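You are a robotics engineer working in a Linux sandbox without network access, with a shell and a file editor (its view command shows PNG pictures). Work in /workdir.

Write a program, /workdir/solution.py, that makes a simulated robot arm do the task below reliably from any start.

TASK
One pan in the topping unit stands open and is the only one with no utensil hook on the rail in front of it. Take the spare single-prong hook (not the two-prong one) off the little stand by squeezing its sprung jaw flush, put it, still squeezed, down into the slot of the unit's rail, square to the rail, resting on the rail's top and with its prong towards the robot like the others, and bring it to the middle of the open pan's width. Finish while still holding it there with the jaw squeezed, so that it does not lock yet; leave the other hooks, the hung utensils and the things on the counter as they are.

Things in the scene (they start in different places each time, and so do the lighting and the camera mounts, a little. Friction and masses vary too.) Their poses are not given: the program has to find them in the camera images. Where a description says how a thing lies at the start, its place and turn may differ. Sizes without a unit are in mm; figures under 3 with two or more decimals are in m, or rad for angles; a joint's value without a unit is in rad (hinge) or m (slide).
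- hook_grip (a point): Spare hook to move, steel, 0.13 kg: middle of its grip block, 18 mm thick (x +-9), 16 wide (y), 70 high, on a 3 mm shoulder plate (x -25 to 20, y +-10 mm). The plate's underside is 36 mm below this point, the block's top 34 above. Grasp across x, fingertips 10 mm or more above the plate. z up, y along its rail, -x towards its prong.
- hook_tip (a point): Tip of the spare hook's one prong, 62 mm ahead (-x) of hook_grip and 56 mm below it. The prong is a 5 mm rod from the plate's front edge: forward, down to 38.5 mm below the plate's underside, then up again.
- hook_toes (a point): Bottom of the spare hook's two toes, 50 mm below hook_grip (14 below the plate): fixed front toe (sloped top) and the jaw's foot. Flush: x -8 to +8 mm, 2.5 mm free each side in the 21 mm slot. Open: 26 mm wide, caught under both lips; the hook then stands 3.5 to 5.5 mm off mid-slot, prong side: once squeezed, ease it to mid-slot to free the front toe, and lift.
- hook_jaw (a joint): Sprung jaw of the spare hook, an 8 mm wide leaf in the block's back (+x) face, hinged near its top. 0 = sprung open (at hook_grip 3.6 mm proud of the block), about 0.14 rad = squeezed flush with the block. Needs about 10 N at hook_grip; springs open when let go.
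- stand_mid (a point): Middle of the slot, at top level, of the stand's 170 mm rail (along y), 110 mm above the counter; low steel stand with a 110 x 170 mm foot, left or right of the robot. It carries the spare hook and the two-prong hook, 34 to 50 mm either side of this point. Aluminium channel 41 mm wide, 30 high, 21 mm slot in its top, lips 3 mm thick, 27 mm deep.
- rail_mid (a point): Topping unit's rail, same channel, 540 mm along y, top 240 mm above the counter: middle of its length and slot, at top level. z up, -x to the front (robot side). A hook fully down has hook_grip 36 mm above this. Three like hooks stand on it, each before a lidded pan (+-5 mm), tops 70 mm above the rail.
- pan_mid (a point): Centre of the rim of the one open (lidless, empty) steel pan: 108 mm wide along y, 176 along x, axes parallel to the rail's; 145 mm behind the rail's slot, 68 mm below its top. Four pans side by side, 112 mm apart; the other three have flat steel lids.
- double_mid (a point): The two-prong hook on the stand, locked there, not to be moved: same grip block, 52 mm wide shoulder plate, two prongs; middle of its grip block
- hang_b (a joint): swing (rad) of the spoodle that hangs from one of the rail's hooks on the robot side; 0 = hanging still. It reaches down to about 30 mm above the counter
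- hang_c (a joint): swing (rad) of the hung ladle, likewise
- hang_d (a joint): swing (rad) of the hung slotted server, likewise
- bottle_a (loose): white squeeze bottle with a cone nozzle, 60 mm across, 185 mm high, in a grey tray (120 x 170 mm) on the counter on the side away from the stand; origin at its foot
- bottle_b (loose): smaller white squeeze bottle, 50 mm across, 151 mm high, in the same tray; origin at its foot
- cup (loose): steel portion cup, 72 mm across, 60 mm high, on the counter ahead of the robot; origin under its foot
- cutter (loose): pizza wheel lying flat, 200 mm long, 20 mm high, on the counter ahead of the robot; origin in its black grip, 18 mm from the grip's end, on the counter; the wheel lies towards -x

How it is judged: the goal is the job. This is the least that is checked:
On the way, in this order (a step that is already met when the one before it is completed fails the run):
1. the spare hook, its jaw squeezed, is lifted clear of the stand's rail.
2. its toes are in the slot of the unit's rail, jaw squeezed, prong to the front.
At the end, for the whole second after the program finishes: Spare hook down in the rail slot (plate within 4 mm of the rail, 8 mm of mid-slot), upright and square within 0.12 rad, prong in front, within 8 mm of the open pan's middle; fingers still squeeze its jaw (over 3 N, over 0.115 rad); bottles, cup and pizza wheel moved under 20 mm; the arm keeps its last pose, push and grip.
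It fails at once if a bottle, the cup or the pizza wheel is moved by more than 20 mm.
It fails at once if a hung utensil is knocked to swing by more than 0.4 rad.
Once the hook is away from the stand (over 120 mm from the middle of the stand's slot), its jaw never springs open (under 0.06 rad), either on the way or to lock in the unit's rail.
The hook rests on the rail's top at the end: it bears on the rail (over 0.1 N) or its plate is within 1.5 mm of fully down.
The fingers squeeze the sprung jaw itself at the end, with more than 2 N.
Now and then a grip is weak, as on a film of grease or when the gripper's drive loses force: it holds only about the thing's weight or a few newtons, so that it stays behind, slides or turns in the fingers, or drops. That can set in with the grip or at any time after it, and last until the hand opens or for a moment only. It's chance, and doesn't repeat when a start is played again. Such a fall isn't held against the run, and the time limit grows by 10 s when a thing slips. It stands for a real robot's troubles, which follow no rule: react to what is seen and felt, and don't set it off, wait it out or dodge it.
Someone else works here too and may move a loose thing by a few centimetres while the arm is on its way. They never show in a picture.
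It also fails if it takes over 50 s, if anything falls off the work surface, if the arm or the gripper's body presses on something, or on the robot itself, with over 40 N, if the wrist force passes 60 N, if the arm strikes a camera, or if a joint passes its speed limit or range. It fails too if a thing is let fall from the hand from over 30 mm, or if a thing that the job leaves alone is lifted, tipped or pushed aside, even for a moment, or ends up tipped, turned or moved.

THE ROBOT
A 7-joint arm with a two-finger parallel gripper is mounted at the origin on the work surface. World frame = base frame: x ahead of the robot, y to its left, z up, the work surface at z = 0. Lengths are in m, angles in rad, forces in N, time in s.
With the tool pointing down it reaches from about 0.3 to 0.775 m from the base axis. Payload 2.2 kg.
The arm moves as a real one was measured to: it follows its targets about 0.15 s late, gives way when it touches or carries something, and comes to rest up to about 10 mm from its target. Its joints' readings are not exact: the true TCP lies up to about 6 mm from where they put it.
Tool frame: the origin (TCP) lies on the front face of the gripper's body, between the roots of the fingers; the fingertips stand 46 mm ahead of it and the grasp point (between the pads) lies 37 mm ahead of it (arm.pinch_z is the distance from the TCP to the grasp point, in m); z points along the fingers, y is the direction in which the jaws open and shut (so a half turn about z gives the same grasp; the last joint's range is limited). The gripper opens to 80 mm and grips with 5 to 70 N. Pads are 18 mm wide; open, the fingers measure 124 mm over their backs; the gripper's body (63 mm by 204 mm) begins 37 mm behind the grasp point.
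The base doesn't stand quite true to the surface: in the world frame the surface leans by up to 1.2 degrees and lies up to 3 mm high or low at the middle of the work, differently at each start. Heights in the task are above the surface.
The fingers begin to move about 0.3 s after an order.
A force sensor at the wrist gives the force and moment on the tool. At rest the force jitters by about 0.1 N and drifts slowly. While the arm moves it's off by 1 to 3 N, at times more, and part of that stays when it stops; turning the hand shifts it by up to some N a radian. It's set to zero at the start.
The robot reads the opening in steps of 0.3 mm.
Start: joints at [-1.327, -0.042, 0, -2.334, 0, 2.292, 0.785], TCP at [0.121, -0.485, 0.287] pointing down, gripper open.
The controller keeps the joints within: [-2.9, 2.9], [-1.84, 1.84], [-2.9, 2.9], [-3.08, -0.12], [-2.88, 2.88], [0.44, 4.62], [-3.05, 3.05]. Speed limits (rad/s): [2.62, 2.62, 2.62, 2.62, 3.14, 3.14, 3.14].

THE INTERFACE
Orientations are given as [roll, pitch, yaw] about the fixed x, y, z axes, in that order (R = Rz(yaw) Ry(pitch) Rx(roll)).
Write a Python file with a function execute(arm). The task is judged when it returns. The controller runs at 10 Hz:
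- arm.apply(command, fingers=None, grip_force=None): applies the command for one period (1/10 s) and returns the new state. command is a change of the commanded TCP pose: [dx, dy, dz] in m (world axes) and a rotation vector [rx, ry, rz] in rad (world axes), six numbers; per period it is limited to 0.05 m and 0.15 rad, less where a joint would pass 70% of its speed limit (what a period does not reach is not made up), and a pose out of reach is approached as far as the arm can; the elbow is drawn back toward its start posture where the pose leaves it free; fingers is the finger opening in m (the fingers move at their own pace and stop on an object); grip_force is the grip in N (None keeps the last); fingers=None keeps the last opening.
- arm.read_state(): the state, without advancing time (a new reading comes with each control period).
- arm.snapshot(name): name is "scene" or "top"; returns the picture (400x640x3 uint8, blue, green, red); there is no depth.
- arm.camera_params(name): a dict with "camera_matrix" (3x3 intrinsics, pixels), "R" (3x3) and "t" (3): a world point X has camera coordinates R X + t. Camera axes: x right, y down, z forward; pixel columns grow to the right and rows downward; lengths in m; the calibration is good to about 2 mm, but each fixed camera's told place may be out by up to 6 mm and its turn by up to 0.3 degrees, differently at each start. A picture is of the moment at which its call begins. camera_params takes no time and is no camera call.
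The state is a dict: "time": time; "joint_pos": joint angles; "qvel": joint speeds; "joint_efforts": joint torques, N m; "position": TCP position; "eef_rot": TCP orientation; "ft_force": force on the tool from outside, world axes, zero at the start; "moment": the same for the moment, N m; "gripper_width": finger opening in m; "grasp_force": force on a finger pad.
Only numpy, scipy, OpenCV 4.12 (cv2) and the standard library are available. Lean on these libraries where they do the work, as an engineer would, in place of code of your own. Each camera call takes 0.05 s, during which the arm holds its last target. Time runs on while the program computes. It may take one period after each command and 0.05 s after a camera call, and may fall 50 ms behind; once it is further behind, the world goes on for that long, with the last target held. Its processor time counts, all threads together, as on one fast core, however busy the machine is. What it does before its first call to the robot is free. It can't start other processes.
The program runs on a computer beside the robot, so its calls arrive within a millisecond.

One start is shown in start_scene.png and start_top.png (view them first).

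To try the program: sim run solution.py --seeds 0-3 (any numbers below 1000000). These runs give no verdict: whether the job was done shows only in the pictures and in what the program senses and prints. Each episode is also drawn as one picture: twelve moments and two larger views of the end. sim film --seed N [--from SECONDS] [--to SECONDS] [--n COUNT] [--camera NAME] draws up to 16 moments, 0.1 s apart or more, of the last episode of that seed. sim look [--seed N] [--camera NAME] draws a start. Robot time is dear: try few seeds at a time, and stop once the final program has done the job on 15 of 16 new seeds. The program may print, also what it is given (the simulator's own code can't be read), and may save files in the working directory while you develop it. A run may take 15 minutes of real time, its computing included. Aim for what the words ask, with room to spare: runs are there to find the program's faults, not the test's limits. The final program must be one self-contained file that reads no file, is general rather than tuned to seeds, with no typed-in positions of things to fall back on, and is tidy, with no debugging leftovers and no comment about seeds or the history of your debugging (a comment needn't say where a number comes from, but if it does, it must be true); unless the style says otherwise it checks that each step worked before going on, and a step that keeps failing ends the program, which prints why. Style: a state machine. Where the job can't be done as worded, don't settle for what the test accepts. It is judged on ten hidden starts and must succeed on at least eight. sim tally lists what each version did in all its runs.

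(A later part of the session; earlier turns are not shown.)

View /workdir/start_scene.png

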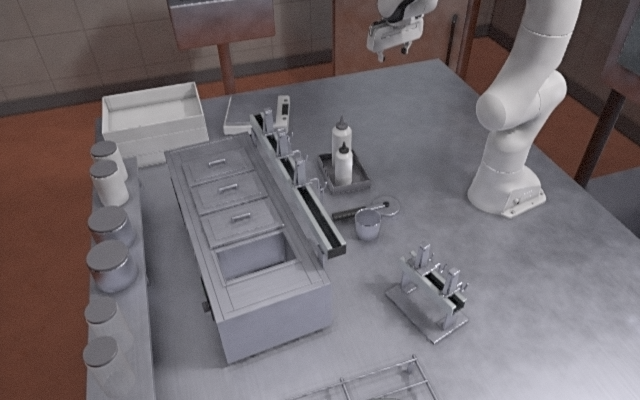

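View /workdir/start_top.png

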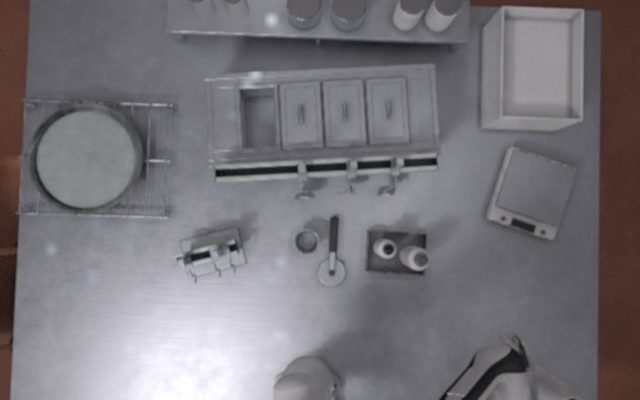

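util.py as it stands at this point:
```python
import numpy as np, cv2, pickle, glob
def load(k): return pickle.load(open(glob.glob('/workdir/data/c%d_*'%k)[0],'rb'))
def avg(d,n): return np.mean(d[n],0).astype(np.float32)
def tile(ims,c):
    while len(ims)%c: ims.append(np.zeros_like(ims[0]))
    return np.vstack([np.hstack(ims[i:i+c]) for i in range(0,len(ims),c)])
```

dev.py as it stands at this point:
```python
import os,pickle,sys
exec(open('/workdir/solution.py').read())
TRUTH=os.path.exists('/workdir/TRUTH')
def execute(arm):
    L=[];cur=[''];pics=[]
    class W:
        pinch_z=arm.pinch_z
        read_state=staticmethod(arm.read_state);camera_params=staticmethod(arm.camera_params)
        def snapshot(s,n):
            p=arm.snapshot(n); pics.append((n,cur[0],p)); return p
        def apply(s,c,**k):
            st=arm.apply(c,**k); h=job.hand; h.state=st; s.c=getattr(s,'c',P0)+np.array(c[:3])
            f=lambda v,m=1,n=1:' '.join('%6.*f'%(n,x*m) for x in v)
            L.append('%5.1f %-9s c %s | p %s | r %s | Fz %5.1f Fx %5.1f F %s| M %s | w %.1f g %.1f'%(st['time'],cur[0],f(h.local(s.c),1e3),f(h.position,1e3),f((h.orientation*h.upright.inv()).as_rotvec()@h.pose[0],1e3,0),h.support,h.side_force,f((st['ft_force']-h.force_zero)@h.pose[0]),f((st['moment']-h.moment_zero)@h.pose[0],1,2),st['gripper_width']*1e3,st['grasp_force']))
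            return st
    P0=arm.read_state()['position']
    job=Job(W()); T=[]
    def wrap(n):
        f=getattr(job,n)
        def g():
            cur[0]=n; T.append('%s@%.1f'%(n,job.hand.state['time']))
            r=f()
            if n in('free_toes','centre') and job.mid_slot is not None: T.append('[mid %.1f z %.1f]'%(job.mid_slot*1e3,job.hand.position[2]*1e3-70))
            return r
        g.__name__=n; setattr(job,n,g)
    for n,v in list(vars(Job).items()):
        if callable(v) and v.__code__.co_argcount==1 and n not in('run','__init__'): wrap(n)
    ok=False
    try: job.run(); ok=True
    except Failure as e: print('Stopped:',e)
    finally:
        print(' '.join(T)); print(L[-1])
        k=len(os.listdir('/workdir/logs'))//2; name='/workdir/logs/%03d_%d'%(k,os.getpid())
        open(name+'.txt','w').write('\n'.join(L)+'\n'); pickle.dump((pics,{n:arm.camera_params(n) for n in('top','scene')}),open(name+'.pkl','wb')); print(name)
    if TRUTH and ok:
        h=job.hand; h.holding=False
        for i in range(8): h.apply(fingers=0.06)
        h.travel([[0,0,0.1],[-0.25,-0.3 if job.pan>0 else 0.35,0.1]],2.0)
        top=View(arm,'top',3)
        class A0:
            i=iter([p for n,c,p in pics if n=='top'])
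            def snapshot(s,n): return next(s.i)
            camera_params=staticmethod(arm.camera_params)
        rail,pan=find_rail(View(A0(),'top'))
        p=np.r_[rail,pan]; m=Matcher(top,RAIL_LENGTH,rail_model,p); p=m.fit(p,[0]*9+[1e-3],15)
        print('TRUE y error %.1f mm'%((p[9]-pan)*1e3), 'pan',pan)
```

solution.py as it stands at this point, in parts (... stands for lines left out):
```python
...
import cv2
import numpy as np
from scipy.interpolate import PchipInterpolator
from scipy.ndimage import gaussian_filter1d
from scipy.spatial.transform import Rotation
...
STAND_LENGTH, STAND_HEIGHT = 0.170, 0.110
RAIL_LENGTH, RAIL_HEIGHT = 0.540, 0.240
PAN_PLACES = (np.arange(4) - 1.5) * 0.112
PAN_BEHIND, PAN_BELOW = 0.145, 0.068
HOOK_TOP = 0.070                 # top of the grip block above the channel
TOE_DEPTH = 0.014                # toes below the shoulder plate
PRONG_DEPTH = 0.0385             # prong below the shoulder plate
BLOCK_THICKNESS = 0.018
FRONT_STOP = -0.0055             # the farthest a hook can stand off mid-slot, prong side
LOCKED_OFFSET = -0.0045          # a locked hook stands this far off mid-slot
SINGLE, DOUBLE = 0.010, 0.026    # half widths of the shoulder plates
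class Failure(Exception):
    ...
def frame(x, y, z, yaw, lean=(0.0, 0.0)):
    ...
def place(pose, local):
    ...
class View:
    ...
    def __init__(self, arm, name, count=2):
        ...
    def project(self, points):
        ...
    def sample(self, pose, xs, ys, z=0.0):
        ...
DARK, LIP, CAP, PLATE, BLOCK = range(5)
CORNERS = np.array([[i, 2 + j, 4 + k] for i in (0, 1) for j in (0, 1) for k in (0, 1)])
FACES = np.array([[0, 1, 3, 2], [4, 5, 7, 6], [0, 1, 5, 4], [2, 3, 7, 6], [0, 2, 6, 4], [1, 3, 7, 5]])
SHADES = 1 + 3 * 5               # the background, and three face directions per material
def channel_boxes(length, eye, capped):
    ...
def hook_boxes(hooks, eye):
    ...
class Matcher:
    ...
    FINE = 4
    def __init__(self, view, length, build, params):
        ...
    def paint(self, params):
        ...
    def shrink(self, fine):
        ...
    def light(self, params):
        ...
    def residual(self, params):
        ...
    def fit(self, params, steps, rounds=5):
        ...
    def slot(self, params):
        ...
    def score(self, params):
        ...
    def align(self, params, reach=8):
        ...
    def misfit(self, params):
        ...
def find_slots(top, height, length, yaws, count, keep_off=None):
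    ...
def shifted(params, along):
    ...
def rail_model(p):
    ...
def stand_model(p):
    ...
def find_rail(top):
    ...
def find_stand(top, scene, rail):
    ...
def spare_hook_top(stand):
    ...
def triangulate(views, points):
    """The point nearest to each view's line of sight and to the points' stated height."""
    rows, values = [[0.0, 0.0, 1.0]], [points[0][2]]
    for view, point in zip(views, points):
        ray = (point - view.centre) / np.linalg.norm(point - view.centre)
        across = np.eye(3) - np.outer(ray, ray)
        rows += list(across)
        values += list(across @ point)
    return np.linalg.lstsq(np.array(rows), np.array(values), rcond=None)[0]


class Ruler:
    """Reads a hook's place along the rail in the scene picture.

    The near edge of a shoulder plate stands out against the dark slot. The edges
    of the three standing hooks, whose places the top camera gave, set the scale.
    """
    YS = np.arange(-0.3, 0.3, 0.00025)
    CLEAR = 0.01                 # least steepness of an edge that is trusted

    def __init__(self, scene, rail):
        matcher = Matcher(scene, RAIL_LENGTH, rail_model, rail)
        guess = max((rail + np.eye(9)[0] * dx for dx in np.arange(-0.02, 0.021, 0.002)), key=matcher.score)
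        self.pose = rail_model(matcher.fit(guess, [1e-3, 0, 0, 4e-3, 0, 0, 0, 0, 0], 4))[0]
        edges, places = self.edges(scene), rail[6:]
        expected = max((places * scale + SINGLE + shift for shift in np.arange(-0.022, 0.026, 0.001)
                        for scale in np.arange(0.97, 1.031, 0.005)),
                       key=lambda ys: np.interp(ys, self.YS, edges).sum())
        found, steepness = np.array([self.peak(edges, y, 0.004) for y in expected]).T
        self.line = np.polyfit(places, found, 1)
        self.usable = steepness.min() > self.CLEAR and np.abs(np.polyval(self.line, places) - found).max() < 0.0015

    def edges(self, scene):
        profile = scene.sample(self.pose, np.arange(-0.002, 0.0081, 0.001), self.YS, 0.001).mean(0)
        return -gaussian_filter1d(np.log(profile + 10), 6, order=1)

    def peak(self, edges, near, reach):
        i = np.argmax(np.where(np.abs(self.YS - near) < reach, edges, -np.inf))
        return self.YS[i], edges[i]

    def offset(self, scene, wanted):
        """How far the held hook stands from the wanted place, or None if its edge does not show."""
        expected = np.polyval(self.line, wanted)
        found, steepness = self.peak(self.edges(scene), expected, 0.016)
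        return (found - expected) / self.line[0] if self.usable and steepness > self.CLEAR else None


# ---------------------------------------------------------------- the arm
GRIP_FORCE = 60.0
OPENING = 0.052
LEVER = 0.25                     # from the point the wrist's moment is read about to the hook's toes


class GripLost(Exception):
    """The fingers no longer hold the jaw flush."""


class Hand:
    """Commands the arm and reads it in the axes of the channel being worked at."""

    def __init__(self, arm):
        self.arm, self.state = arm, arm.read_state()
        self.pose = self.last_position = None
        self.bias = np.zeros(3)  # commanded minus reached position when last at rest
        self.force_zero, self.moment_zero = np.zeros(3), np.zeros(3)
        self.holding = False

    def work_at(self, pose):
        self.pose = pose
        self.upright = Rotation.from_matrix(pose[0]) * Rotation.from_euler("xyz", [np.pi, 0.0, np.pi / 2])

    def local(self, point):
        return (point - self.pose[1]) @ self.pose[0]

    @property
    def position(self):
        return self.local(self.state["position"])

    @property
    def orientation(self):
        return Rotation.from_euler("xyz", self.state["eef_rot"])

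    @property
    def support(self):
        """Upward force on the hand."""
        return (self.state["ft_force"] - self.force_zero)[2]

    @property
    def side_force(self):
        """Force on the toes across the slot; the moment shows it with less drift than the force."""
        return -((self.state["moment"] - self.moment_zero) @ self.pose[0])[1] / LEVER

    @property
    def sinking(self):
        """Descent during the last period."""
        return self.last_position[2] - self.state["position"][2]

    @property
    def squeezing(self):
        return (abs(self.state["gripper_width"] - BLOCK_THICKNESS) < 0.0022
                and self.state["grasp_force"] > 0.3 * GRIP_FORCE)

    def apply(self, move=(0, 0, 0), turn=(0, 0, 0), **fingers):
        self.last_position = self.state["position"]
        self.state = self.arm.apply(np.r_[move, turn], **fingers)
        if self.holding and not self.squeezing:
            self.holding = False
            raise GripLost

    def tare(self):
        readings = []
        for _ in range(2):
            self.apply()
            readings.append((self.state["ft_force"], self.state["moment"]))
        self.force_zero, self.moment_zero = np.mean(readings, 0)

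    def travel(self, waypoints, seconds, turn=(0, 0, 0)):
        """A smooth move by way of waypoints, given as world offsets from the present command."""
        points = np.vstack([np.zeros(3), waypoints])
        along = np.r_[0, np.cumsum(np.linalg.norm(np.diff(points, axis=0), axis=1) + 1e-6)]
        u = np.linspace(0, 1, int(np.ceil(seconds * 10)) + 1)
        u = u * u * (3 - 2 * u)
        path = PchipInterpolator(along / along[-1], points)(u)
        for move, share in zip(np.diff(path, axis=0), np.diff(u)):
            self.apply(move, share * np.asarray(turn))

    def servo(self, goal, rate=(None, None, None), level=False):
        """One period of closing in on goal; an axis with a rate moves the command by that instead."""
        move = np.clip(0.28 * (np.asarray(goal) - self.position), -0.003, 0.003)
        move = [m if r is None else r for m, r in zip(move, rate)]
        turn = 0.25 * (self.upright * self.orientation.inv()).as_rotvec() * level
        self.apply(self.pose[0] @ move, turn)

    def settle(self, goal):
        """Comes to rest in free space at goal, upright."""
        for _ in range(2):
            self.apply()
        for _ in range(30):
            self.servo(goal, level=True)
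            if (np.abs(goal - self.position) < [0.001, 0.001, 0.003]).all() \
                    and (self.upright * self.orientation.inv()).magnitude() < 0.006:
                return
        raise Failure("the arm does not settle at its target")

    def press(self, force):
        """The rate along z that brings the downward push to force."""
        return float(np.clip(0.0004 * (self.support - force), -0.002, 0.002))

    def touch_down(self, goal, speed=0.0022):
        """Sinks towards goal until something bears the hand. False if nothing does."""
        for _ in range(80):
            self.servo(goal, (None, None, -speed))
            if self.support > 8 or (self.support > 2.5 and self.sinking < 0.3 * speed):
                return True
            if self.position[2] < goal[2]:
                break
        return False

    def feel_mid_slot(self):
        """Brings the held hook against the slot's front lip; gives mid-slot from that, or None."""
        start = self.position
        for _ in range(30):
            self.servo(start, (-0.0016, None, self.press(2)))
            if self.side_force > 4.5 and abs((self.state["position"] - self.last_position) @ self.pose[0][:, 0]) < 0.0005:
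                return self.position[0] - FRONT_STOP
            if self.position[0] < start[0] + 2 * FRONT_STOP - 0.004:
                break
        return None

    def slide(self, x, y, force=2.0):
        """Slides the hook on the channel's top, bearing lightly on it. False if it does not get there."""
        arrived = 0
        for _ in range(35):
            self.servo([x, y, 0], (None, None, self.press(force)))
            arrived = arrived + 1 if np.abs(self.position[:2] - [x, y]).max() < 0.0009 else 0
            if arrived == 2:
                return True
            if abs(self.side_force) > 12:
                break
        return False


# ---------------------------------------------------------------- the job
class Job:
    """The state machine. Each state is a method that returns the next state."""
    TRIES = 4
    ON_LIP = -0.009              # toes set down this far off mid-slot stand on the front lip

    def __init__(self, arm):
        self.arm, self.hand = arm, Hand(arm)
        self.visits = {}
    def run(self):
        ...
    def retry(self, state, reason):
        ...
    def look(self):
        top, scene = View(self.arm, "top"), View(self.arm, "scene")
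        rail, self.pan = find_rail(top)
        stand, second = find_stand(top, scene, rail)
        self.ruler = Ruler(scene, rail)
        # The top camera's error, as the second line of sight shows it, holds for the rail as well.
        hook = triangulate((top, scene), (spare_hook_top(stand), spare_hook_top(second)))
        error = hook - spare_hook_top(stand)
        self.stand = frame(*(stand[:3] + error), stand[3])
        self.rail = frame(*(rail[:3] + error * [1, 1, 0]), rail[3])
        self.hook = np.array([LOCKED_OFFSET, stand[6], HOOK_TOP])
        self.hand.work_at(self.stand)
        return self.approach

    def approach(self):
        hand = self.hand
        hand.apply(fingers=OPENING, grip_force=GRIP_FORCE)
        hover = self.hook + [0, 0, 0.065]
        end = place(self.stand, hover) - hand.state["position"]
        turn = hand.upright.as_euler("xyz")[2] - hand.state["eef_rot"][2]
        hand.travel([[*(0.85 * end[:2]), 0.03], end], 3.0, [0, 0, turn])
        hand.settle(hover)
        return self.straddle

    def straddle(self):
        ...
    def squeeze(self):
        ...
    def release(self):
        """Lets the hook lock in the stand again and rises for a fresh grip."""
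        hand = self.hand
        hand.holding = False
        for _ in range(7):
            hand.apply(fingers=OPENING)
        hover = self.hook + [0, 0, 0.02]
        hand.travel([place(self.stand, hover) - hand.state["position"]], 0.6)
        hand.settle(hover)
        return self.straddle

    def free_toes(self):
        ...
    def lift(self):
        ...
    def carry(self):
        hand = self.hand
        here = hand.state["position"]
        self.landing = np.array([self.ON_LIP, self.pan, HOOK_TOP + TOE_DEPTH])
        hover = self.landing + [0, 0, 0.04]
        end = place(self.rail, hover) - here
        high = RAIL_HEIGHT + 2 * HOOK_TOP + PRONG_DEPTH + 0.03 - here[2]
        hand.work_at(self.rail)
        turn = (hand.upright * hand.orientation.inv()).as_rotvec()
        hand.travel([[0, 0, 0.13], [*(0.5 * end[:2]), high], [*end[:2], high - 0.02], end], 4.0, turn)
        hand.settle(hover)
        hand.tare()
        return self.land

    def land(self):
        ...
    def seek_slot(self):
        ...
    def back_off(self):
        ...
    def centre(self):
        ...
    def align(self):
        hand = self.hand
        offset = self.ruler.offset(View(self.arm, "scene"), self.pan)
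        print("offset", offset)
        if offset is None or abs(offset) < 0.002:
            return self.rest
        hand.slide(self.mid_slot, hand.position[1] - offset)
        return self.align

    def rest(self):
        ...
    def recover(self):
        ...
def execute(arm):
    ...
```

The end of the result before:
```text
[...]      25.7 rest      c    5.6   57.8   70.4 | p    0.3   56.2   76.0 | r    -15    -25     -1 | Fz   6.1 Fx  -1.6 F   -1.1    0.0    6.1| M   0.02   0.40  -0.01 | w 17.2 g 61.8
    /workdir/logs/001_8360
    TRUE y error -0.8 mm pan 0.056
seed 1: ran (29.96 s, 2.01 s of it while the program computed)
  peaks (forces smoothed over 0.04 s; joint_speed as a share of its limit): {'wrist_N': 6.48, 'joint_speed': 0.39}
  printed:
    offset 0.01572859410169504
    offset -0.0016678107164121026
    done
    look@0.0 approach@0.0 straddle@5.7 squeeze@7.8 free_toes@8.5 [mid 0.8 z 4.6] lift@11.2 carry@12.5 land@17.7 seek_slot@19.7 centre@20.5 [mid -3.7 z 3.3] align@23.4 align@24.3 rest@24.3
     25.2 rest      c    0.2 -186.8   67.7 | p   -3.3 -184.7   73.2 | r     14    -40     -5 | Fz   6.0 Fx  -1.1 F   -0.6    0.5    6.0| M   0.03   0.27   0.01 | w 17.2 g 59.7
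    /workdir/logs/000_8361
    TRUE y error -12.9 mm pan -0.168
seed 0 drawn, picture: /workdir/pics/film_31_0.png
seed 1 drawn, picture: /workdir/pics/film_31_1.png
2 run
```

```bash
cd /workdir; cat > t4.py <<'E'
import sys,pickle,glob,cv2,numpy as np
from solution import *
from util import tile
class A:
    def __init__(s,ps,cp): s.i=iter(ps); s.cp=cp
    def snapshot(s,n): return next(s.i)
    def camera_params(s,n): return s.cp[n]
ims=[]
for f in sys.argv[1:]:
    pics,cp=pickle.load(open(glob.glob('logs/*%s*.pkl'%f)[0],'rb'))
    top=View(A([p for n,c,p in pics if n=='top'],cp),'top'); S=[p for n,c,p in pics if n=='scene']
    rail,pan=find_rail(top); R=Ruler(View(A(S,cp),'scene'),rail)
    for j in (0,2):
        v=View(A(S[j:],cp),'scene'); u=v.project(place(R.pose,[0,pan,0.02])).astype(int)
        c=v.grey[u[1]-40:u[1]+30,u[0]-40:u[0]+40]; c=cv2.resize(c*230/np.percentile(c,99),None,fx=6,fy=6,interpolation=cv2.INTER_CUBIC).clip(0,255).astype(np.uint8)
        c=cv2.cvtColor(c,cv2.COLOR_GRAY2BGR)
        for x in (-0.014,0.014):
            q=(v.project(place(R.pose,[x,np.polyval(R.line,pan),0.001]))-u+40+0.5)*6; cv2.circle(c,tuple(q.astype(int).tolist()),2,(0,0,255),-1)
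        ims.append(c)
cv2.imwrite('pics/a.png',tile(ims,4))
E
python3 t4.py 001_8360 000_8361; cut -c1-150 logs/000_8361.txt | awk 'NR>32' | awk 'NR%2==0'
```

View /workdir/pics/a.png

View /workdir/pics/film_31_0.png

```text
  5.1 approach  c   -3.4  -43.6  135.2 | p   -7.8  -47.6  134.9 | r      0     15    -24 | Fz   0.2 Fx  -0.1 F   -4.6    8.5    0.2| M   0.01   0.03  
  5.3 approach  c   -1.6  -41.9  135.1 | p   -7.2  -46.7  136.1 | r     -1     10    -13 | Fz  -0.1 Fx  -0.2 F   -4.6    8.4   -0.1| M  -0.00   0.04  
  5.5 approach  c   -0.2  -40.8  134.3 | p   -6.4  -45.4  137.0 | r     -2      2     -4 | Fz   0.2 Fx  -0.3 F   -4.8    8.4    0.2| M   0.04   0.07  
  5.7 approach  c    0.7  -40.4  133.3 | p   -5.3  -44.8  136.0 | r     -1     -1      2 | Fz  -0.0 Fx  -0.2 F   -4.8    8.4   -0.0| M   0.01   0.06  
  5.9 straddle  c    0.7  -40.4  133.3 | p   -4.4  -44.5  134.8 | r      0     -0      4 | Fz  -0.1 Fx  -0.2 F   -4.8    8.3   -0.1| M   0.01   0.06  
  6.1 straddle  c    0.6  -40.4  123.3 | p   -4.1  -44.2  133.5 | r      0      0      6 | Fz   0.8 Fx   0.0 F    0.3   -0.1    0.8| M  -0.01  -0.00  
  6.3 straddle  c    0.2  -40.6  113.3 | p   -3.1  -43.7  124.2 | r      1      5     12 | Fz   0.1 Fx  -0.1 F   -0.0    0.2    0.1| M   0.00   0.03  
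  6.5 straddle  c   -0.7  -41.0  103.3 | p   -2.7  -43.9  112.5 | r      1      8     16 | Fz  -0.3 Fx   0.0 F    0.4   -0.2   -0.3| M  -0.01  -0.01  
  6.7 straddle  c   -1.6  -41.3   93.3 | p   -3.5  -44.2  102.8 | r      2      9     21 | Fz   0.2 Fx   0.1 F   -0.4   -0.3    0.2| M  -0.00  -0.01  
  6.9 straddle  c   -2.0  -41.4   86.1 | p   -4.4  -44.6   93.3 | r      2      9     26 | Fz  -0.1 Fx  -0.0 F    0.1    0.1   -0.1| M  -0.01   0.00  
  7.1 straddle  c   -2.0  -41.2   81.7 | p   -4.3  -44.5   86.7 | r      3      9     29 | Fz   0.2 Fx   0.1 F   -0.1   -0.1    0.2| M  -0.02  -0.03  
  7.3 straddle  c   -2.2  -41.2   77.3 | p   -4.2  -44.2   83.2 | r      3      8     29 | Fz   0.2 Fx   0.1 F   -0.1   -0.3    0.2| M   0.00  -0.02  
  7.5 straddle  c   -2.3  -41.3   72.9 | p   -4.5  -44.3   78.9 | r      3      8     29 | Fz   0.3 Fx   0.1 F   -0.1    0.1    0.3| M  -0.00  -0.03  
  7.7 straddle  c   -2.3  -41.4   68.5 | p   -4.6  -44.5   74.5 | r      3      8     29 | Fz   0.4 Fx   0.0 F    0.1   -0.4    0.4| M  -0.02  -0.01  
  7.9 squeeze   c   -2.3  -41.4   66.7 | p   -4.0  -44.2   73.8 | r      4      4     29 | Fz   5.8 Fx  -0.8 F   -1.0   -0.8    5.8| M  -0.19   0.21  
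  8.1 squeeze   c   -2.3  -41.4   68.9 | p   -3.9  -44.2   73.8 | r      3      3     29 | Fz   6.1 Fx  -0.9 F   -1.0   -0.8    6.1| M  -0.19   0.21  
  8.3 squeeze   c   -2.3  -41.4   71.5 | p   -3.9  -44.1   73.8 | r      3      3     29 | Fz   6.8 Fx  -1.2 F   -1.5   -0.9    6.8| M  -0.20   0.30  
  8.5 squeeze   c   -2.3  -41.4   72.6 | p   -2.5  -44.4   74.3 | r      5     -2     27 | Fz   2.0 Fx  -1.1 F   -0.8   -0.2    2.0| M  -0.07   0.27  
  8.7 free_toes c   -5.5  -41.4   72.9 | p   -2.8  -44.0   74.3 | r      4     -2     28 | Fz   3.2 Fx   0.1 F    0.3   -0.8    3.2| M  -0.22  -0.04  
  8.9 free_toes c   -8.7  -41.8   74.0 | p   -3.4  -43.0   74.3 | r      4     -3     31 | Fz   4.6 Fx   0.2 F    0.3   -1.0    4.6| M  -0.26  -0.05  
  9.1 free_toes c  -11.9  -42.7   75.9 | p   -4.5  -42.3   74.3 | r      3     -3     33 | Fz   0.9 Fx   3.6 F    3.7   -0.1    0.9| M  -0.03  -0.89  
  9.3 free_toes c  -15.1  -43.8   75.1 | p   -4.7  -42.4   74.3 | r      3     -4     33 | Fz   1.2 Fx   4.7 F    5.1    1.0    1.2| M   0.21  -1.18  
  9.5 free_toes c  -11.9  -44.9   74.3 | p   -5.0  -42.8   74.4 | r      5     -8     33 | Fz   1.6 Fx   4.4 F    4.6    1.6    1.6| M   0.36  -1.09  
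  9.7 free_toes c   -8.7  -45.7   74.7 | p   -4.7  -43.5   74.3 | r      5     -8     31 | Fz   3.8 Fx   1.0 F    1.3    1.4    3.8| M   0.27  -0.25  
  9.9 free_toes c   -5.7  -46.1   76.2 | p   -4.3  -44.5   74.4 | r      4     -8     29 | Fz   3.5 Fx  -0.9 F   -0.9    0.9    3.5| M   0.16   0.22  
 10.1 free_toes c   -2.9  -45.9   77.1 | p   -3.3  -46.1   74.4 | r      4     -9     25 | Fz   2.4 Fx  -0.7 F   -0.1    0.6    2.4| M   0.12   0.17  
 10.3 free_toes c   -0.7  -44.8   77.3 | p   -2.6  -47.0   74.5 | r      4     -9     23 | Fz   0.5 Fx  -0.5 F   -0.1    0.2    0.5| M   0.03   0.12  
 10.5 free_toes c    1.1  -43.3   75.6 | p   -2.2  -47.3   74.6 | r      3    -10     22 | Fz  -1.1 Fx  -0.0 F    0.2    0.1   -1.1| M   0.01   0.00  
 10.7 free_toes c    2.8  -41.7   73.1 | p   -2.1  -46.8   74.9 | r      4    -10     23 | Fz  -1.2 Fx  -0.0 F   -0.1   -0.1   -1.2| M   0.01   0.00  
 10.9 free_toes c    4.4  -40.5   70.5 | p   -1.3  -45.8   74.6 | r      4    -11     24 | Fz   0.3 Fx  -0.3 F    0.0   -0.2    0.3| M  -0.05   0.07  
 11.1 free_toes c    5.3  -39.9   70.1 | p    0.4  -44.7   74.5 | r      4    -12     24 | Fz   3.4 Fx  -1.3 F   -1.0   -0.3    3.4| M  -0.16   0.32  
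 11.3 lift      c    5.4  -39.8   73.1 | p    1.3  -44.1   74.6 | r      5    -12     24 | Fz   1.8 Fx  -0.9 F   -0.7   -0.5    1.8| M  -0.11   0.22  
 11.5 lift      c    5.1  -40.0   78.1 | p    1.6  -43.9   74.9 | r      5    -13     24 | Fz  -1.3 Fx  -0.3 F   -0.2   -0.3   -1.3| M  -0.03   0.08  
 11.7 lift      c    4.5  -40.5   83.1 | p    3.5  -42.9   76.6 | r      7    -17     24 | Fz  -1.4 Fx  -0.9 F   -0.9   -0.4   -1.4| M  -0.02   0.23  
 11.9 lift      c    3.0  -41.5   88.1 | p    3.5  -42.2   77.0 | r      7    -18     25 | Fz  -1.8 Fx  -1.6 F   -1.6   -0.1   -1.8| M  -0.03   0.39  
 12.1 lift      c    1.5  -42.7   93.1 | p    3.3  -42.3   80.7 | r      7    -19     25 | Fz  -2.0 Fx  -1.3 F   -1.0    0.0   -2.0| M  -0.02   0.33  
 12.3 lift      c    0.1  -43.8   98.1 | p    4.0  -43.2   87.5 | r      8    -23     23 | Fz  -1.3 Fx  -0.2 F   -0.1   -0.0   -1.3| M   0.00   0.05  
 12.5 lift      c   -1.7  -44.4  103.1 | p    3.6  -43.8   93.0 | r      7    -23     23 | Fz  -1.2 Fx  -0.1 F   -0.3    0.2   -1.2| M  -0.02   0.03  
 12.7 carry     c -184.5  225.3  -21.3 | p -180.0  225.6  -32.5 | r      5    -22    -55 | Fz  -1.0 Fx  -0.2 F   -0.2    0.1   -1.0| M   0.01   0.05  
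 12.9 carry     c -184.5  225.3   -5.4 | p -180.5  225.1  -25.9 | r      4    -23    -55 | Fz  -1.9 Fx  -0.2 F    0.1   -0.1   -1.9| M  -0.02   0.06  
 13.1 carry     c -184.5  225.3   19.1 | p -180.3  225.1   -7.7 | r      4    -27    -55 | Fz  -1.9 Fx  -0.2 F   -0.1    0.7   -1.9| M  -0.00   0.04  
 13.3 carry     c -184.5  225.3   49.5 | p -179.7  225.3   20.2 | r      2    -30    -55 | Fz  -1.5 Fx  -0.2 F    0.5    0.6   -1.5| M  -0.02   0.05  
 13.5 carry     c -184.5  225.3   81.8 | p -179.8  225.2   52.5 | r     -0    -32    -56 | Fz  -1.4 Fx  -0.2 F   -0.7   -0.4   -1.4| M  -0.01   0.05  
 13.7 carry     c -184.2  224.5  110.6 | p -180.3  224.9   85.2 | r     -2    -33    -57 | Fz  -1.4 Fx  -0.3 F    0.1   -0.3   -1.4| M  -0.00   0.07  
 13.9 carry     c -177.3  208.6  139.5 | p -179.7  221.7  113.6 | r     -3    -31    -56 | Fz  -1.3 Fx  -0.4 F   -0.2    0.1   -1.3| M   0.07   0.11  
 14.1 carry     c -162.3  173.9  168.7 | p -171.0  202.3  142.4 | r      4    -26    -56 | Fz  -1.3 Fx  -0.4 F    0.2    0.7   -1.3| M   0.07   0.10  
 14.3 carry     c -141.6  126.1  194.4 | p -154.1  161.5  171.8 | r     14    -24    -59 | Fz  -0.6 Fx  -0.3 F   -0.7    0.2   -0.6| M  -0.01   0.07  
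 14.5 carry     c -119.0   73.9  212.3 | p -135.5  109.3  197.2 | r     17    -28    -57 | Fz  -1.7 Fx  -0.2 F   -0.6    0.8   -1.7| M  -0.06   0.05  
 14.7 carry     c  -98.7   26.9  218.6 | p -118.5   56.8  214.5 | r     19    -35    -53 | Fz  -0.5 Fx  -0.3 F   -0.2   -0.7   -0.5| M  -0.11   0.07  
 14.9 carry     c  -77.0  -23.4  217.7 | p  -98.7   11.7  216.3 | r     14    -34    -47 | Fz  -0.1 Fx  -0.4 F   -0.0    0.0   -0.1| M   0.00   0.09  
 15.1 carry     c  -53.0  -78.9  215.0 | p  -76.7  -40.7  213.6 | r     -3    -33    -42 | Fz  -0.9 Fx  -0.3 F   -0.1   -0.1   -0.9| M   0.00   0.07  
 15.3 carry     c  -32.5 -126.2  210.8 | p  -55.2  -97.2  210.9 | r    -22    -31    -37 | Fz  -1.5 Fx  -0.3 F   -0.3    0.2   -1.5| M  -0.07   0.06  
 15.5 carry     c  -19.3 -156.9  205.3 | p  -35.8 -138.9  205.5 | r    -26    -24    -31 | Fz  -1.0 Fx  -0.0 F   -0.1   -1.1   -1.0| M  -0.05   0.01  
 15.7 carry     c  -14.5 -168.0  199.3 | p  -22.4 -163.8  199.0 | r    -27    -14    -25 | Fz  -2.1 Fx   0.0 F   -0.0   -0.3   -2.1| M  -0.07  -0.01  
 15.9 carry     c  -14.4 -168.1  182.5 | p  -16.9 -170.0  191.9 | r    -25     -4    -19 | Fz  -1.4 Fx  -0.4 F   -0.8   -0.1   -1.4| M   0.02   0.09  
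 16.1 carry     c  -14.4 -168.1  157.3 | p  -17.0 -167.6  175.3 | r    -17     23    -15 | Fz  -1.4 Fx  -0.0 F   -0.6   -0.4   -1.4| M   0.04   0.01  
 16.3 carry     c  -14.4 -168.1  140.0 | p  -17.0 -168.4  149.2 | r    -14     38    -13 | Fz  -2.1 Fx   0.3 F    0.1    0.1   -2.1| M   0.01  -0.07  
 16.5 carry     c  -14.4 -168.1  134.1 | p  -16.8 -168.3  134.8 | r    -13     37    -12 | Fz  -2.1 Fx   0.3 F   -0.3   -0.2   -2.1| M   0.01  -0.07  
 16.7 carry     c  -14.4 -168.1  134.1 | p  -16.5 -168.2  132.4 | r    -10     33    -11 | Fz  -0.8 Fx   0.2 F   -0.2   -0.0   -0.8| M   0.01  -0.04  
 16.9 carry     c  -10.3 -168.0  129.4 | p  -15.4 -168.2  132.0 | r     -9     27    -10 | Fz  -1.0 Fx   0.1 F   -0.1   -0.2   -1.0| M   0.01  -0.02  
 17.1 carry     c   -7.0 -168.0  125.3 | p  -13.1 -167.7  128.5 | r    -10     14     -5 | Fz  -1.5 Fx   0.1 F   -0.4   -0.2   -1.5| M  -0.00  -0.01  
 17.3 carry     c   -5.1 -168.1  123.5 | p  -10.3 -168.0  124.1 | r     -8      5     -0 | Fz  -1.4 Fx   0.0 F   -0.1   -0.3   -1.4| M  -0.01  -0.01  
 17.5 carry     c   -4.6 -168.1  123.8 | p   -8.9 -168.2  122.8 | r     -4     -1      1 | Fz  -1.3 Fx  -0.1 F   -0.2   -0.0   -1.3| M  -0.01   0.03  
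 17.7 carry     c   -4.6 -168.1  123.8 | p   -8.7 -168.2  122.6 | r     -1     -2      2 | Fz  -1.4 Fx  -0.0 F   -0.5   -0.1   -1.4| M  -0.02   0.01  
 17.9 land      c   -4.8 -168.0  119.4 | p   -8.5 -168.0  122.3 | r      2     -3      2 | Fz   0.5 Fx  -0.0 F    0.3    0.2    0.5| M   0.01   0.01  
 18.1 land      c   -5.1 -168.0  115.0 | p   -8.6 -167.9  118.3 | r      4     -3      2 | Fz   0.0 Fx   0.0 F    0.2   -0.0    0.0| M   0.00  -0.00  
 18.3 land      c   -5.3 -168.1  110.6 | p   -8.5 -167.9  113.2 | r      5     -3      2 | Fz   0.2 Fx   0.1 F    0.3    0.1    0.2| M  -0.01  -0.01  
 18.5 land      c   -5.6 -168.1  106.2 | p   -8.8 -167.9  109.1 | r      7     -3      2 | Fz   0.2 Fx   0.0 F   -0.1   -0.1    0.2| M   0.01  -0.00  
 18.7 land      c   -5.7 -168.2  101.8 | p   -9.0 -167.8  104.8 | r      8     -4      2 | Fz   0.2 Fx  -0.0 F    0.2   -0.3    0.2| M  -0.01   0.01  
 18.9 land      c   -5.7 -168.3   97.4 | p   -9.0 -167.8  100.3 | r     10     -4      2 | Fz   0.4 Fx   0.0 F    0.0   -0.3    0.4| M  -0.02  -0.01  
 19.1 land      c   -5.6 -168.4   93.0 | p   -9.0 -167.8   96.0 | r     11     -5      2 | Fz  -0.0 Fx  -0.1 F    0.1   -0.4   -0.0| M  -0.01   0.01  
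 19.3 land      c   -5.6 -168.5   88.6 | p   -9.0 -167.9   91.6 | r     12     -5      2 | Fz  -0.2 Fx   0.0 F    0.5   -0.2   -0.2| M  -0.03  -0.00  
 19.5 land      c   -5.7 -168.6   84.2 | p   -8.9 -167.9   87.2 | r     13     -5      2 | Fz   0.0 Fx  -0.1 F   -0.0   -0.5    0.0| M  -0.03   0.02  
 19.7 land      c   -5.8 -168.6   79.8 | p   -8.5 -168.0   86.0 | r     13     -8      2 | Fz   4.5 Fx  -0.9 F   -1.1    0.1    4.5| M   0.04   0.22  
 19.9 seek_slot c   -3.4 -168.6   79.2 | p   -7.0 -167.9   83.3 | r     12    -14      3 | Fz   1.8 Fx   1.7 F    1.7   -0.3    1.8| M  -0.05  -0.42  
 20.1 seek_slot c   -3.1 -168.8   74.8 | p   -5.6 -167.4   79.4 | r     12    -15      4 | Fz   0.4 Fx   1.2 F    0.8    0.1    0.4| M  -0.01  -0.29  
 20.3 seek_slot c   -3.4 -169.1   70.4 | p   -6.2 -168.1   73.3 | r     15     -7      2 | Fz  -0.1 Fx  -0.1 F   -0.1    0.1   -0.1| M  -0.02   0.03  
 20.5 seek_slot c   -3.4 -168.9   66.0 | p   -6.0 -168.4   72.6 | r     16     -9      2 | Fz   4.8 Fx  -1.2 F   -0.8    0.3    4.8| M   0.02   0.31  
 20.7 centre    c   -6.6 -168.9   69.1 | p   -6.0 -168.5   72.5 | r     16     -9      2 | Fz   7.3 Fx  -1.6 F   -1.1    0.6    7.3| M   0.11   0.41  
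 20.9 centre    c   -9.8 -168.9   73.1 | p   -6.1 -168.7   72.6 | r     17    -10      2 | Fz   4.9 Fx  -0.6 F   -0.4    0.7    4.9| M   0.17   0.15  
 21.1 centre    c  -13.0 -168.7   74.8 | p   -6.8 -169.4   72.7 | r     18    -10      0 | Fz   2.5 Fx   0.3 F    0.5   -0.1    2.5| M  -0.01  -0.06  
 21.3 centre    c  -16.2 -168.0   74.7 | p   -8.2 -169.8   72.7 | r     18    -12     -1 | Fz   1.1 Fx   2.6 F    3.1   -0.4    1.1| M  -0.12  -0.65  
 21.5 centre    c  -19.4 -167.2   74.1 | p   -8.9 -169.6   72.7 | r     17    -19     -1 | Fz   1.6 Fx   4.3 F    4.6   -0.8    1.6| M  -0.23  -1.08  
 21.7 centre    c  -19.4 -166.5   73.8 | p   -9.5 -169.3   72.8 | r     15    -27     -1 | Fz   1.6 Fx   6.1 F    6.5   -1.4    1.6| M  -0.32  -1.52  
 21.9 centre    c  -16.1 -165.8   73.5 | p   -9.5 -168.8   72.8 | r     15    -29     -1 | Fz   2.4 Fx   3.2 F    3.6   -1.2    2.4| M  -0.32  -0.81  
 22.1 centre    c  -12.9 -165.5   74.0 | p   -9.2 -167.9   72.8 | r     15    -29      1 | Fz   3.3 Fx   0.1 F    0.5   -0.9    3.3| M  -0.24  -0.02  
 22.3 centre    c   -9.9 -165.7   75.2 | p   -9.0 -167.2   72.8 | r     16    -29      2 | Fz   3.7 Fx  -0.6 F   -0.3   -1.0    3.7| M  -0.21   0.15  
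 22.5 centre    c   -6.9 -166.2   76.2 | p   -8.6 -166.3   73.0 | r     16    -30      4 | Fz   1.6 Fx  -0.4 F   -0.2   -0.5    1.6| M  -0.09   0.09  
 22.7 centre    c   -4.3 -167.3   75.6 | p   -8.1 -165.4   73.2 | r     17    -30      5 | Fz   0.2 Fx  -0.1 F   -0.1    0.0    0.2| M  -0.00   0.03  
 22.9 centre    c   -1.8 -168.8   74.2 | p   -7.8 -166.0   73.8 | r     17    -32      4 | Fz   0.3 Fx  -0.3 F    0.0    0.2    0.3| M  -0.02   0.06  
 23.1 centre    c    0.3 -169.8   72.8 | p   -6.2 -167.1   73.1 | r     17    -32      3 | Fz   2.3 Fx  -0.9 F   -0.6    0.6    2.3| M   0.01   0.23  
 23.3 centre    c    1.3 -170.1   73.0 | p   -3.9 -168.0   73.3 | r     16    -35      3 | Fz   2.0 Fx  -0.8 F   -0.5    0.2    2.0| M  -0.02   0.19  
 23.6 align     c    1.2 -173.1   73.0 | p   -2.8 -168.4   73.4 | r     16    -36      3 | Fz   1.7 Fx  -0.8 F   -0.6    0.5    1.7| M   0.05   0.21  
 23.8 align     c    0.8 -179.1   72.6 | p   -3.1 -171.9   73.4 | r     15    -37     -2 | Fz   1.8 Fx  -0.6 F   -0.0    0.4    1.8| M   0.08   0.14  
 24.0 align     c    0.5 -184.5   72.5 | p   -3.4 -178.8   73.4 | r     14    -38     -5 | Fz   2.3 Fx  -0.6 F   -0.1    0.9    2.3| M   0.07   0.15  
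 24.2 align     c    0.3 -186.7   72.6 | p   -3.4 -183.3   73.4 | r     14    -40     -6 | Fz   2.7 Fx  -0.8 F   -0.6    0.5    2.7| M   0.07   0.21  
 24.5 rest      c    0.2 -186.8   71.4 | p   -3.3 -184.7   73.4 | r     13    -40     -5 | Fz   2.2 Fx  -0.9 F   -0.5    0.4    2.2| M   0.03   0.22  
 24.7 rest      c    0.2 -186.8   68.8 | p   -3.3 -184.7   73.2 | r     13    -40     -5 | Fz   4.6 Fx  -0.9 F   -0.5    0.5    4.6| M   0.05   0.22  
 24.9 rest      c    0.2 -186.8   67.9 | p   -3.3 -184.7   73.2 | r     14    -40     -5 | Fz   5.7 Fx  -1.0 F   -0.6    0.4    5.7| M   0.03   0.26  
 25.1 rest      c    0.2 -186.8   67.7 | p   -3.3 -184.7   73.2 | r     14    -40     -5 | Fz   6.0 Fx  -1.1 F   -0.5    0.5    6.0| M   0.05   0.27
```

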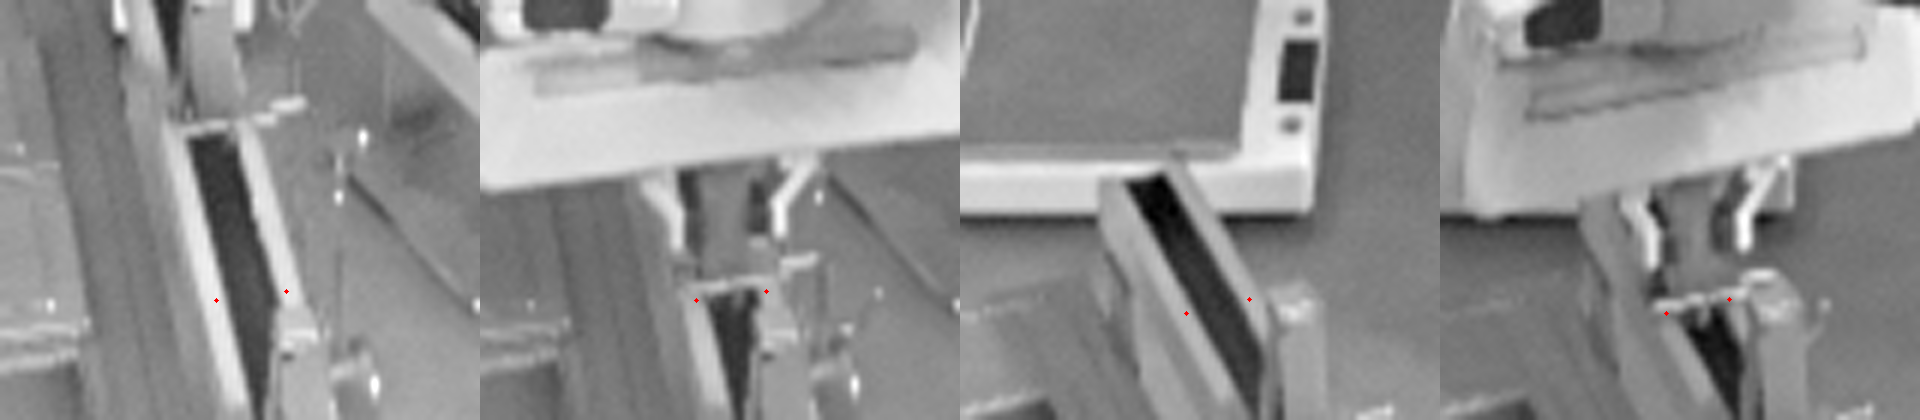

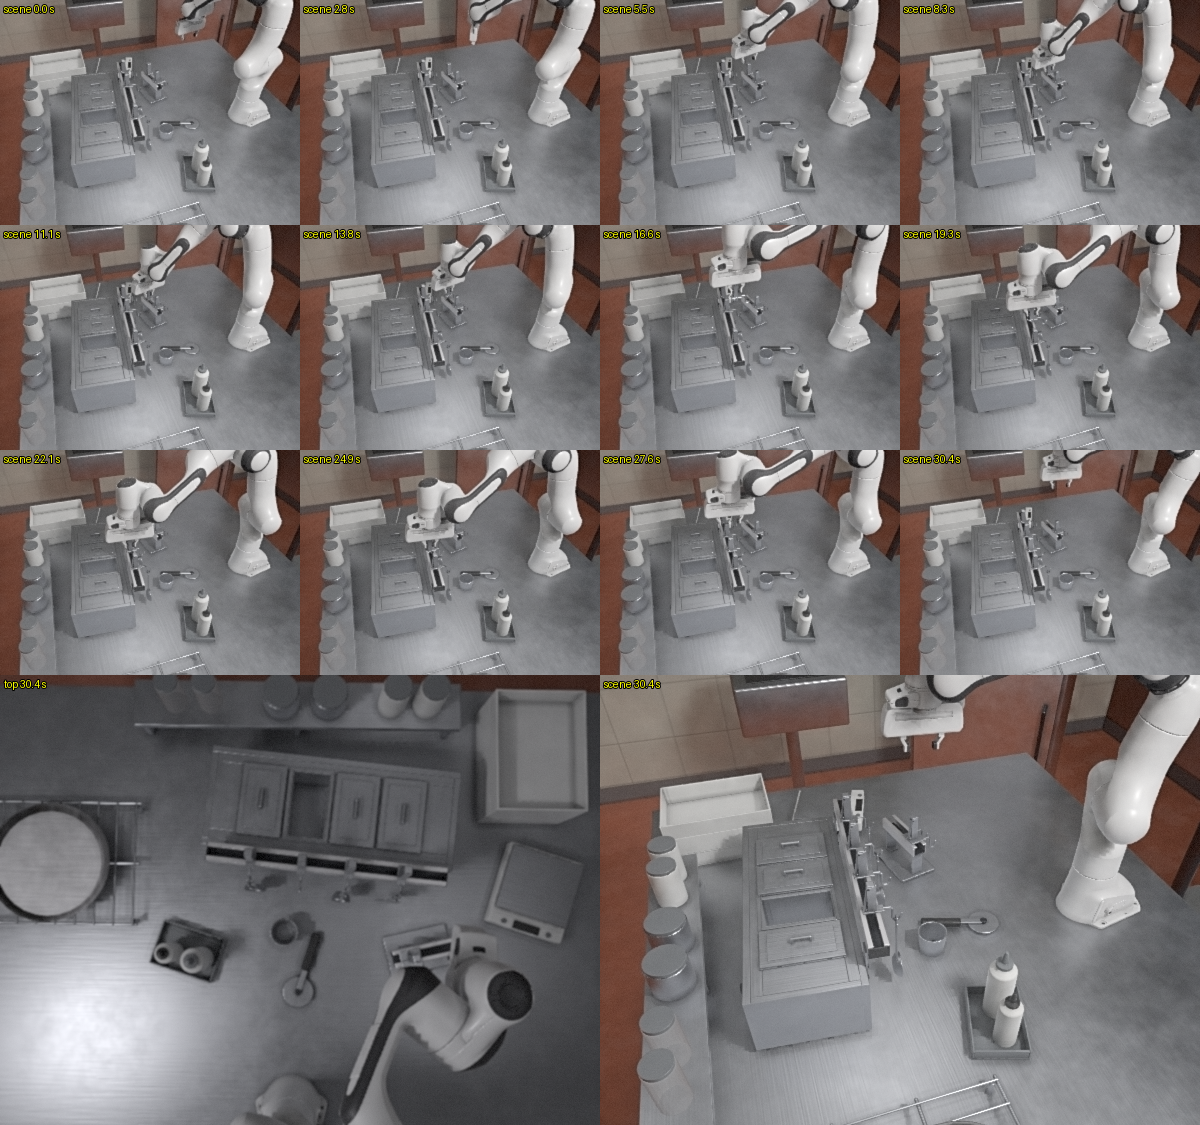

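```bash
cd /workdir; python3 - <<'E'
s=open('solution.py').read()
a=s.index("# ---------------------------------------------------------------- the arm")
s=s[:a]+'''# ---------------------------------------------------------------- the arm
GRIP_FORCE = 60.0
OPENING = 0.052
LEVER = 0.25                     # side force on the toes to moment at the wrist


class GripLost(Exception):
    """The fingers no longer hold the jaw flush."""


class Hand:
    """Commands the arm and reads it in the axes of the channel being worked at.

    Its position is that of the plate's underside of a hook held against the palm.
    """

    def __init__(self, arm):
        self.arm, self.state = arm, arm.read_state()
        self.pose = self.upright = None
        self.moved = np.zeros(3)     # during the last period
        self.force_zero, self.moment_zero = np.zeros(3), np.zeros(3)
        self.holding = False

    def work_at(self, pose):
        self.pose = pose
        self.upright = Rotation.from_matrix(pose[0]) * Rotation.from_euler("xyz", [np.pi, 0.0, np.pi / 2])

    @property
    def orientation(self):
        return Rotation.from_euler("xyz", self.state["eef_rot"])

    @property
    def world_position(self):
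        return self.state["position"] + self.orientation.apply([0, 0, HOOK_TOP])

    @property
    def position(self):
        return (self.world_position - self.pose[1]) @ self.pose[0]

    @property
    def turn_to_upright(self):
        return (self.upright * self.orientation.inv()).as_rotvec()

    @property
    def support(self):
        """Upward force on the hand."""
        return (self.state["ft_force"] - self.force_zero)[2]

    @property
    def side_force(self):
        """Force on the toes across the slot; the moment shows it with less drift than the force."""
        return -((self.state["moment"] - self.moment_zero) @ self.pose[0])[1] / LEVER

    @property
    def squeezing(self):
        return (abs(self.state["gripper_width"] - BLOCK_THICKNESS) < 0.0022
                and self.state["grasp_force"] > 0.3 * GRIP_FORCE)

    def apply(self, move=(0, 0, 0), turn=(0, 0, 0), **fingers):
        before = self.position
        self.state = self.arm.apply(np.r_[move, turn], **fingers)
        self.moved = self.position - before
        if self.holding and not self.squeezing:
            self.holding = False
            raise GripLost

    def tare(self):
        readings = []
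        for _ in range(2):
            self.apply()
            readings.append((self.state["ft_force"], self.state["moment"]))
        self.force_zero, self.moment_zero = np.mean(readings, 0)

    def travel(self, waypoints, seconds, turn=(0, 0, 0)):
        """A smooth move by way of waypoints, given as world offsets from the present command."""
        points = np.vstack([np.zeros(3), waypoints])
        along = np.r_[0, np.cumsum(np.linalg.norm(np.diff(points, axis=0), axis=1) + 1e-6)]
        u = np.linspace(0, 1, round(seconds * 10) + 1)
        u = u * u * (3 - 2 * u)
        path = PchipInterpolator(along / along[-1], points)(u)
        for move, share in zip(np.diff(path, axis=0), np.diff(u)):
            self.apply(move, share * np.asarray(turn))

    def servo(self, goal, rate=(None, None, None)):
        """One period of closing in on goal, upright; an axis with a rate moves by that instead."""
        move = np.clip(0.28 * (np.asarray(goal) - self.position), -0.003, 0.003)
        move = [m if r is None else r for m, r in zip(move, rate)]
        turn = np.clip(0.2 * self.turn_to_upright, -0.01, 0.01)
        self.apply(self.pose[0] @ move + np.cross(turn, [0, 0, HOOK_TOP]), turn)

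    def settle(self, goal):
        """Comes to goal in free space, upright."""
        for _ in range(2):
            self.apply()
        for _ in range(40):
            self.servo(goal)
            if ((np.abs(goal - self.position) < [0.0015, 0.0015, 0.004]).all()
                    and np.linalg.norm(self.turn_to_upright) < 0.01):
                return
        raise Failure("the arm does not settle at its target")

    def press(self, force):
        """The rate along z that brings the downward push to force."""
        return float(np.clip(0.0003 * (self.support - force), -0.002, 0.002))

    def touch_down(self, goal, speed=0.0022):
        """Sinks towards goal until something bears the hand. False if nothing does."""
        for _ in range(80):
            self.servo(goal, (None, None, -speed))
            if self.support > 8 or (self.support > 2.5 and -self.moved[2] < 0.3 * speed):
                return True
            if self.position[2] < goal[2]:
                break
        return False

    def feel_mid_slot(self):
        """Brings the held hook against the slot's front lip; gives mid-slot from that, or None."""
        start = self.position
        for _ in range(30):
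            self.servo(start, (-0.0016, None, self.press(2)))
            if self.side_force > 4 and abs(self.moved[0]) < 0.0004:
                return self.position[0] - FRONT_STOP
            if self.position[0] < start[0] + 2 * FRONT_STOP - 0.004:
                break
        return None

    def slide(self, x, y):
        """Slides the hook on the channel's top, bearing lightly on it. False if it does not get there."""
        for _ in range(35):
            self.servo([x, y, 0], (None, None, self.press(2)))
            if np.abs(self.position[:2] + self.moved[:2] - [x, y]).max() < 0.001 > np.abs(self.moved).max():
                return True
            if abs(self.side_force) > 12:
                break
        return False


'''+s[s.index("# ---------------------------------------------------------------- the job"):]
s=s.replace("self.hook = np.array([LOCKED_OFFSET, stand[6], HOOK_TOP])","self.hook = np.array([LOCKED_OFFSET, stand[6], 0.0])")
s=s.replace('''hover) - hand.state["position"]''','hover) - hand.world_position').replace('here = hand.state["position"]','here = hand.world_position')
s=s.replace("self.pan, HOOK_TOP + TOE_DEPTH])","self.pan, TOE_DEPTH])").replace("RAIL_HEIGHT + 2 * HOOK_TOP +","RAIL_HEIGHT + HOOK_TOP +")
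s=s.replace('''        turn = (hand.upright * hand.orientation.inv()).as_rotvec()
        hand.travel([[0, 0, 0.13], [*(0.5 * end[:2]), high], [*end[:2], high - 0.02], end], 4.0, turn)''','''        hand.travel([[0, 0, 0.13], [*(0.5 * end[:2]), high], [*end[:2], high - 0.02], end], 4.0,
                    hand.turn_to_upright)''')
s=s.replace("ON_LIP = -0.009 ","ON_LIP = -0.010 ")
s=s.replace("if offset is None or abs(offset) < 0.002:","if True:")
open('solution.py','w').write(s)
d=open('dev.py').read()
d=d.replace("h.local(s.c)","(s.c-h.pose[1])@h.pose[0]-[0,0,.07]").replace("*1e3-70","*1e3")
open('dev.py','w').write(d)
E
cat > r.sh <<'E'
sim run ${2:-dev.py} --seeds $1 | grep -v 'drawn, pic' | sed 's/(forces smoothed.*limit)//' | cut -c1-420
E
sh r.sh 2-9
```

```text
seed 2: ran (30.17 s, 2.02 s of it while the program computed)
  peaks : {'wrist_N': 6.35, 'joint_speed': 0.38}
  printed:
    offset -0.0023678325320506933
    done
    look@0.0 approach@0.0 straddle@5.6 squeeze@8.0 free_toes@8.7 [mid 0.0 z -1.4] lift@11.6 carry@12.9 land@18.0 seek_slot@19.9 centre@21.5 [mid 1.1 z 1.3] align@24.5 rest@24.5
     25.4 rest      c    4.6  -55.4   -3.9 | p    2.0  -56.4    1.1 | r     -3      1     -0 | Fz   5.7 Fx  -0.9 F   -0.5   -0.1    5.7| M  -0.02   0.23  -0.02 | w 17.2 g 60.0
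    /workdir/logs/004_10194
    TRUE y error -0.1 mm pan -0.056
seed 3: ran (11.92 s, 1.42 s of it while the program computed)
  peaks : {'wrist_N': 6.47, 'joint_speed': 0.42}
  printed:
    10.6 s: the grip gave way in step 'free_toes'
    Stopped: lost
    look@0.0 approach@0.0 straddle@5.5 squeeze@7.8 free_toes@8.5 recover@10.6
     10.6 free_toes c    2.2  -40.2    0.2 | p   -1.2  -45.7    1.3 | r     -4     -3     -8 | Fz  -1.3 Fx  -0.0 F   -0.4   -0.2   -1.3| M  -0.01   0.01  -0.00 | w 17.8 g 12.3
    /workdir/logs/002_10201
seed 4: ran (28.34 s, 1.79 s of it while the program computed)
  peaks : {'wrist_N': 7.12, 'joint_speed': 0.38}
  printed:
    offset -0.0020119301871608652
    done
    look@0.0 approach@0.0 straddle@5.4 squeeze@7.5 free_toes@8.2 [mid 3.8 z 4.8] lift@9.9 carry@11.2 land@16.3 seek_slot@18.0 centre@19.8 [mid 5.0 z 5.6] align@22.8 rest@22.8
     23.7 rest      c    8.6  -53.7    0.3 | p    5.9  -56.1    5.4 | r     -1      1      0 | Fz   5.6 Fx  -0.7 F   -0.0   -0.1    5.6| M  -0.07   0.16  -0.01 | w 17.2 g 60.0
    /workdir/logs/003_10198
    TRUE y error -1.0 mm pan -0.056
seed 5: ran (29.56 s, 1.91 s of it while the program computed)
  peaks : {'wrist_N': 5.86, 'joint_speed': 0.41}
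  printed:
    offset -0.0012120323379954242
    done
    look@0.0 approach@0.0 straddle@5.4 squeeze@7.9 free_toes@8.6 [mid -2.5 z -4.8] lift@11.2 carry@12.4 land@17.7 seek_slot@19.5 centre@20.9 [mid -1.4 z 5.3] align@23.9 rest@23.9
     24.8 rest      c    1.7  171.5   -0.1 | p   -0.5  168.2    5.2 | r     -1     -1      0 | Fz   5.7 Fx  -0.8 F   -1.0   -0.6    5.7| M  -0.14   0.19   0.00 | w 17.2 g 59.8
    /workdir/logs/005_10199
    TRUE y error -2.5 mm pan 0.168
seed 6: ran (29.17 s, 1.82 s of it while the program computed)
  peaks : {'wrist_N': 7.08, 'joint_speed': 0.42}
  printed:
    offset 0.012093751227182592
    done
    look@0.0 approach@0.0 straddle@5.5 squeeze@7.5 free_toes@8.2 [mid 2.0 z 7.1] lift@10.7 carry@11.8 land@16.9 seek_slot@18.6 centre@20.2 [mid 1.2 z 5.1] align@23.6 rest@23.6
     24.6 rest      c    3.3  -55.8   -0.2 | p    2.2  -55.7    4.9 | r      3      0      1 | Fz   5.6 Fx  -0.2 F    0.1    0.4    5.6| M   0.08   0.05   0.00 | w 17.2 g 59.9
    /workdir/logs/006_10516
    TRUE y error 2.5 mm pan -0.056
seed 7: ran (28.72 s, 1.97 s of it while the program computed)
  peaks : {'wrist_N': 7.16, 'joint_speed': 0.36}
  printed:
    offset 0.003269536205825676
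    done
    look@0.0 approach@0.0 straddle@5.5 squeeze@7.7 free_toes@8.3 [mid 4.4 z 5.5] lift@10.2 carry@11.4 land@16.4 seek_slot@18.4 centre@20.1 [mid 3.2 z 3.9] align@23.1 rest@23.1
     23.9 rest      c    6.7 -169.1   -1.4 | p    4.1 -168.3    3.7 | r      0      1     -0 | Fz   5.6 Fx  -0.5 F   -0.2   -0.0    5.6| M   0.03   0.13   0.02 | w 17.2 g 59.5
    /workdir/logs/007_11272
    TRUE y error 4.8 mm pan -0.168
seed 8: ran (28.69 s, 1.74 s of it while the program computed)
  peaks : {'wrist_N': 5.95, 'joint_speed': 0.4}
  printed:
    offset None
    done
    look@0.0 approach@0.0 straddle@5.4 squeeze@7.5 free_toes@8.2 [mid -1.0 z 3.5] lift@10.2 carry@11.3 land@16.4 seek_slot@18.4 centre@19.9 [mid -0.4 z 2.4] align@23.1 rest@23.1
     24.0 rest      c    2.6   58.1   -3.0 | p    0.5   56.3    2.3 | r      0      1     -2 | Fz   5.8 Fx  -0.8 F   -0.4    0.3    5.8| M   0.10   0.20  -0.03 | w 17.2 g 60.0
    /workdir/logs/008_11527
    TRUE y error 3.5 mm pan 0.056
seed 9: ran (31.97 s, 1.82 s of it while the program computed)
  peaks : {'wrist_N': 6.12, 'joint_speed': 0.4}
  printed:
    offset 0.0014520199155029874
    done
    look@0.0 approach@0.0 straddle@5.7 squeeze@7.8 free_toes@8.5 [mid -2.4 z 5.2] lift@11.9 carry@13.1 land@18.3 seek_slot@20.3 centre@21.8 [mid 0.1 z 0.6] align@26.4 rest@26.4
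     27.3 rest      c   -0.9  170.3   -4.2 | p    1.0  168.1    0.5 | r     -0      2      0 | Fz   4.9 Fx   0.1 F    0.3    0.0    4.9| M  -0.05  -0.02  -0.00 | w 17.2 g 60.0
    /workdir/logs/009_11530
    TRUE y error 2.5 mm pan 0.168
8 run
```

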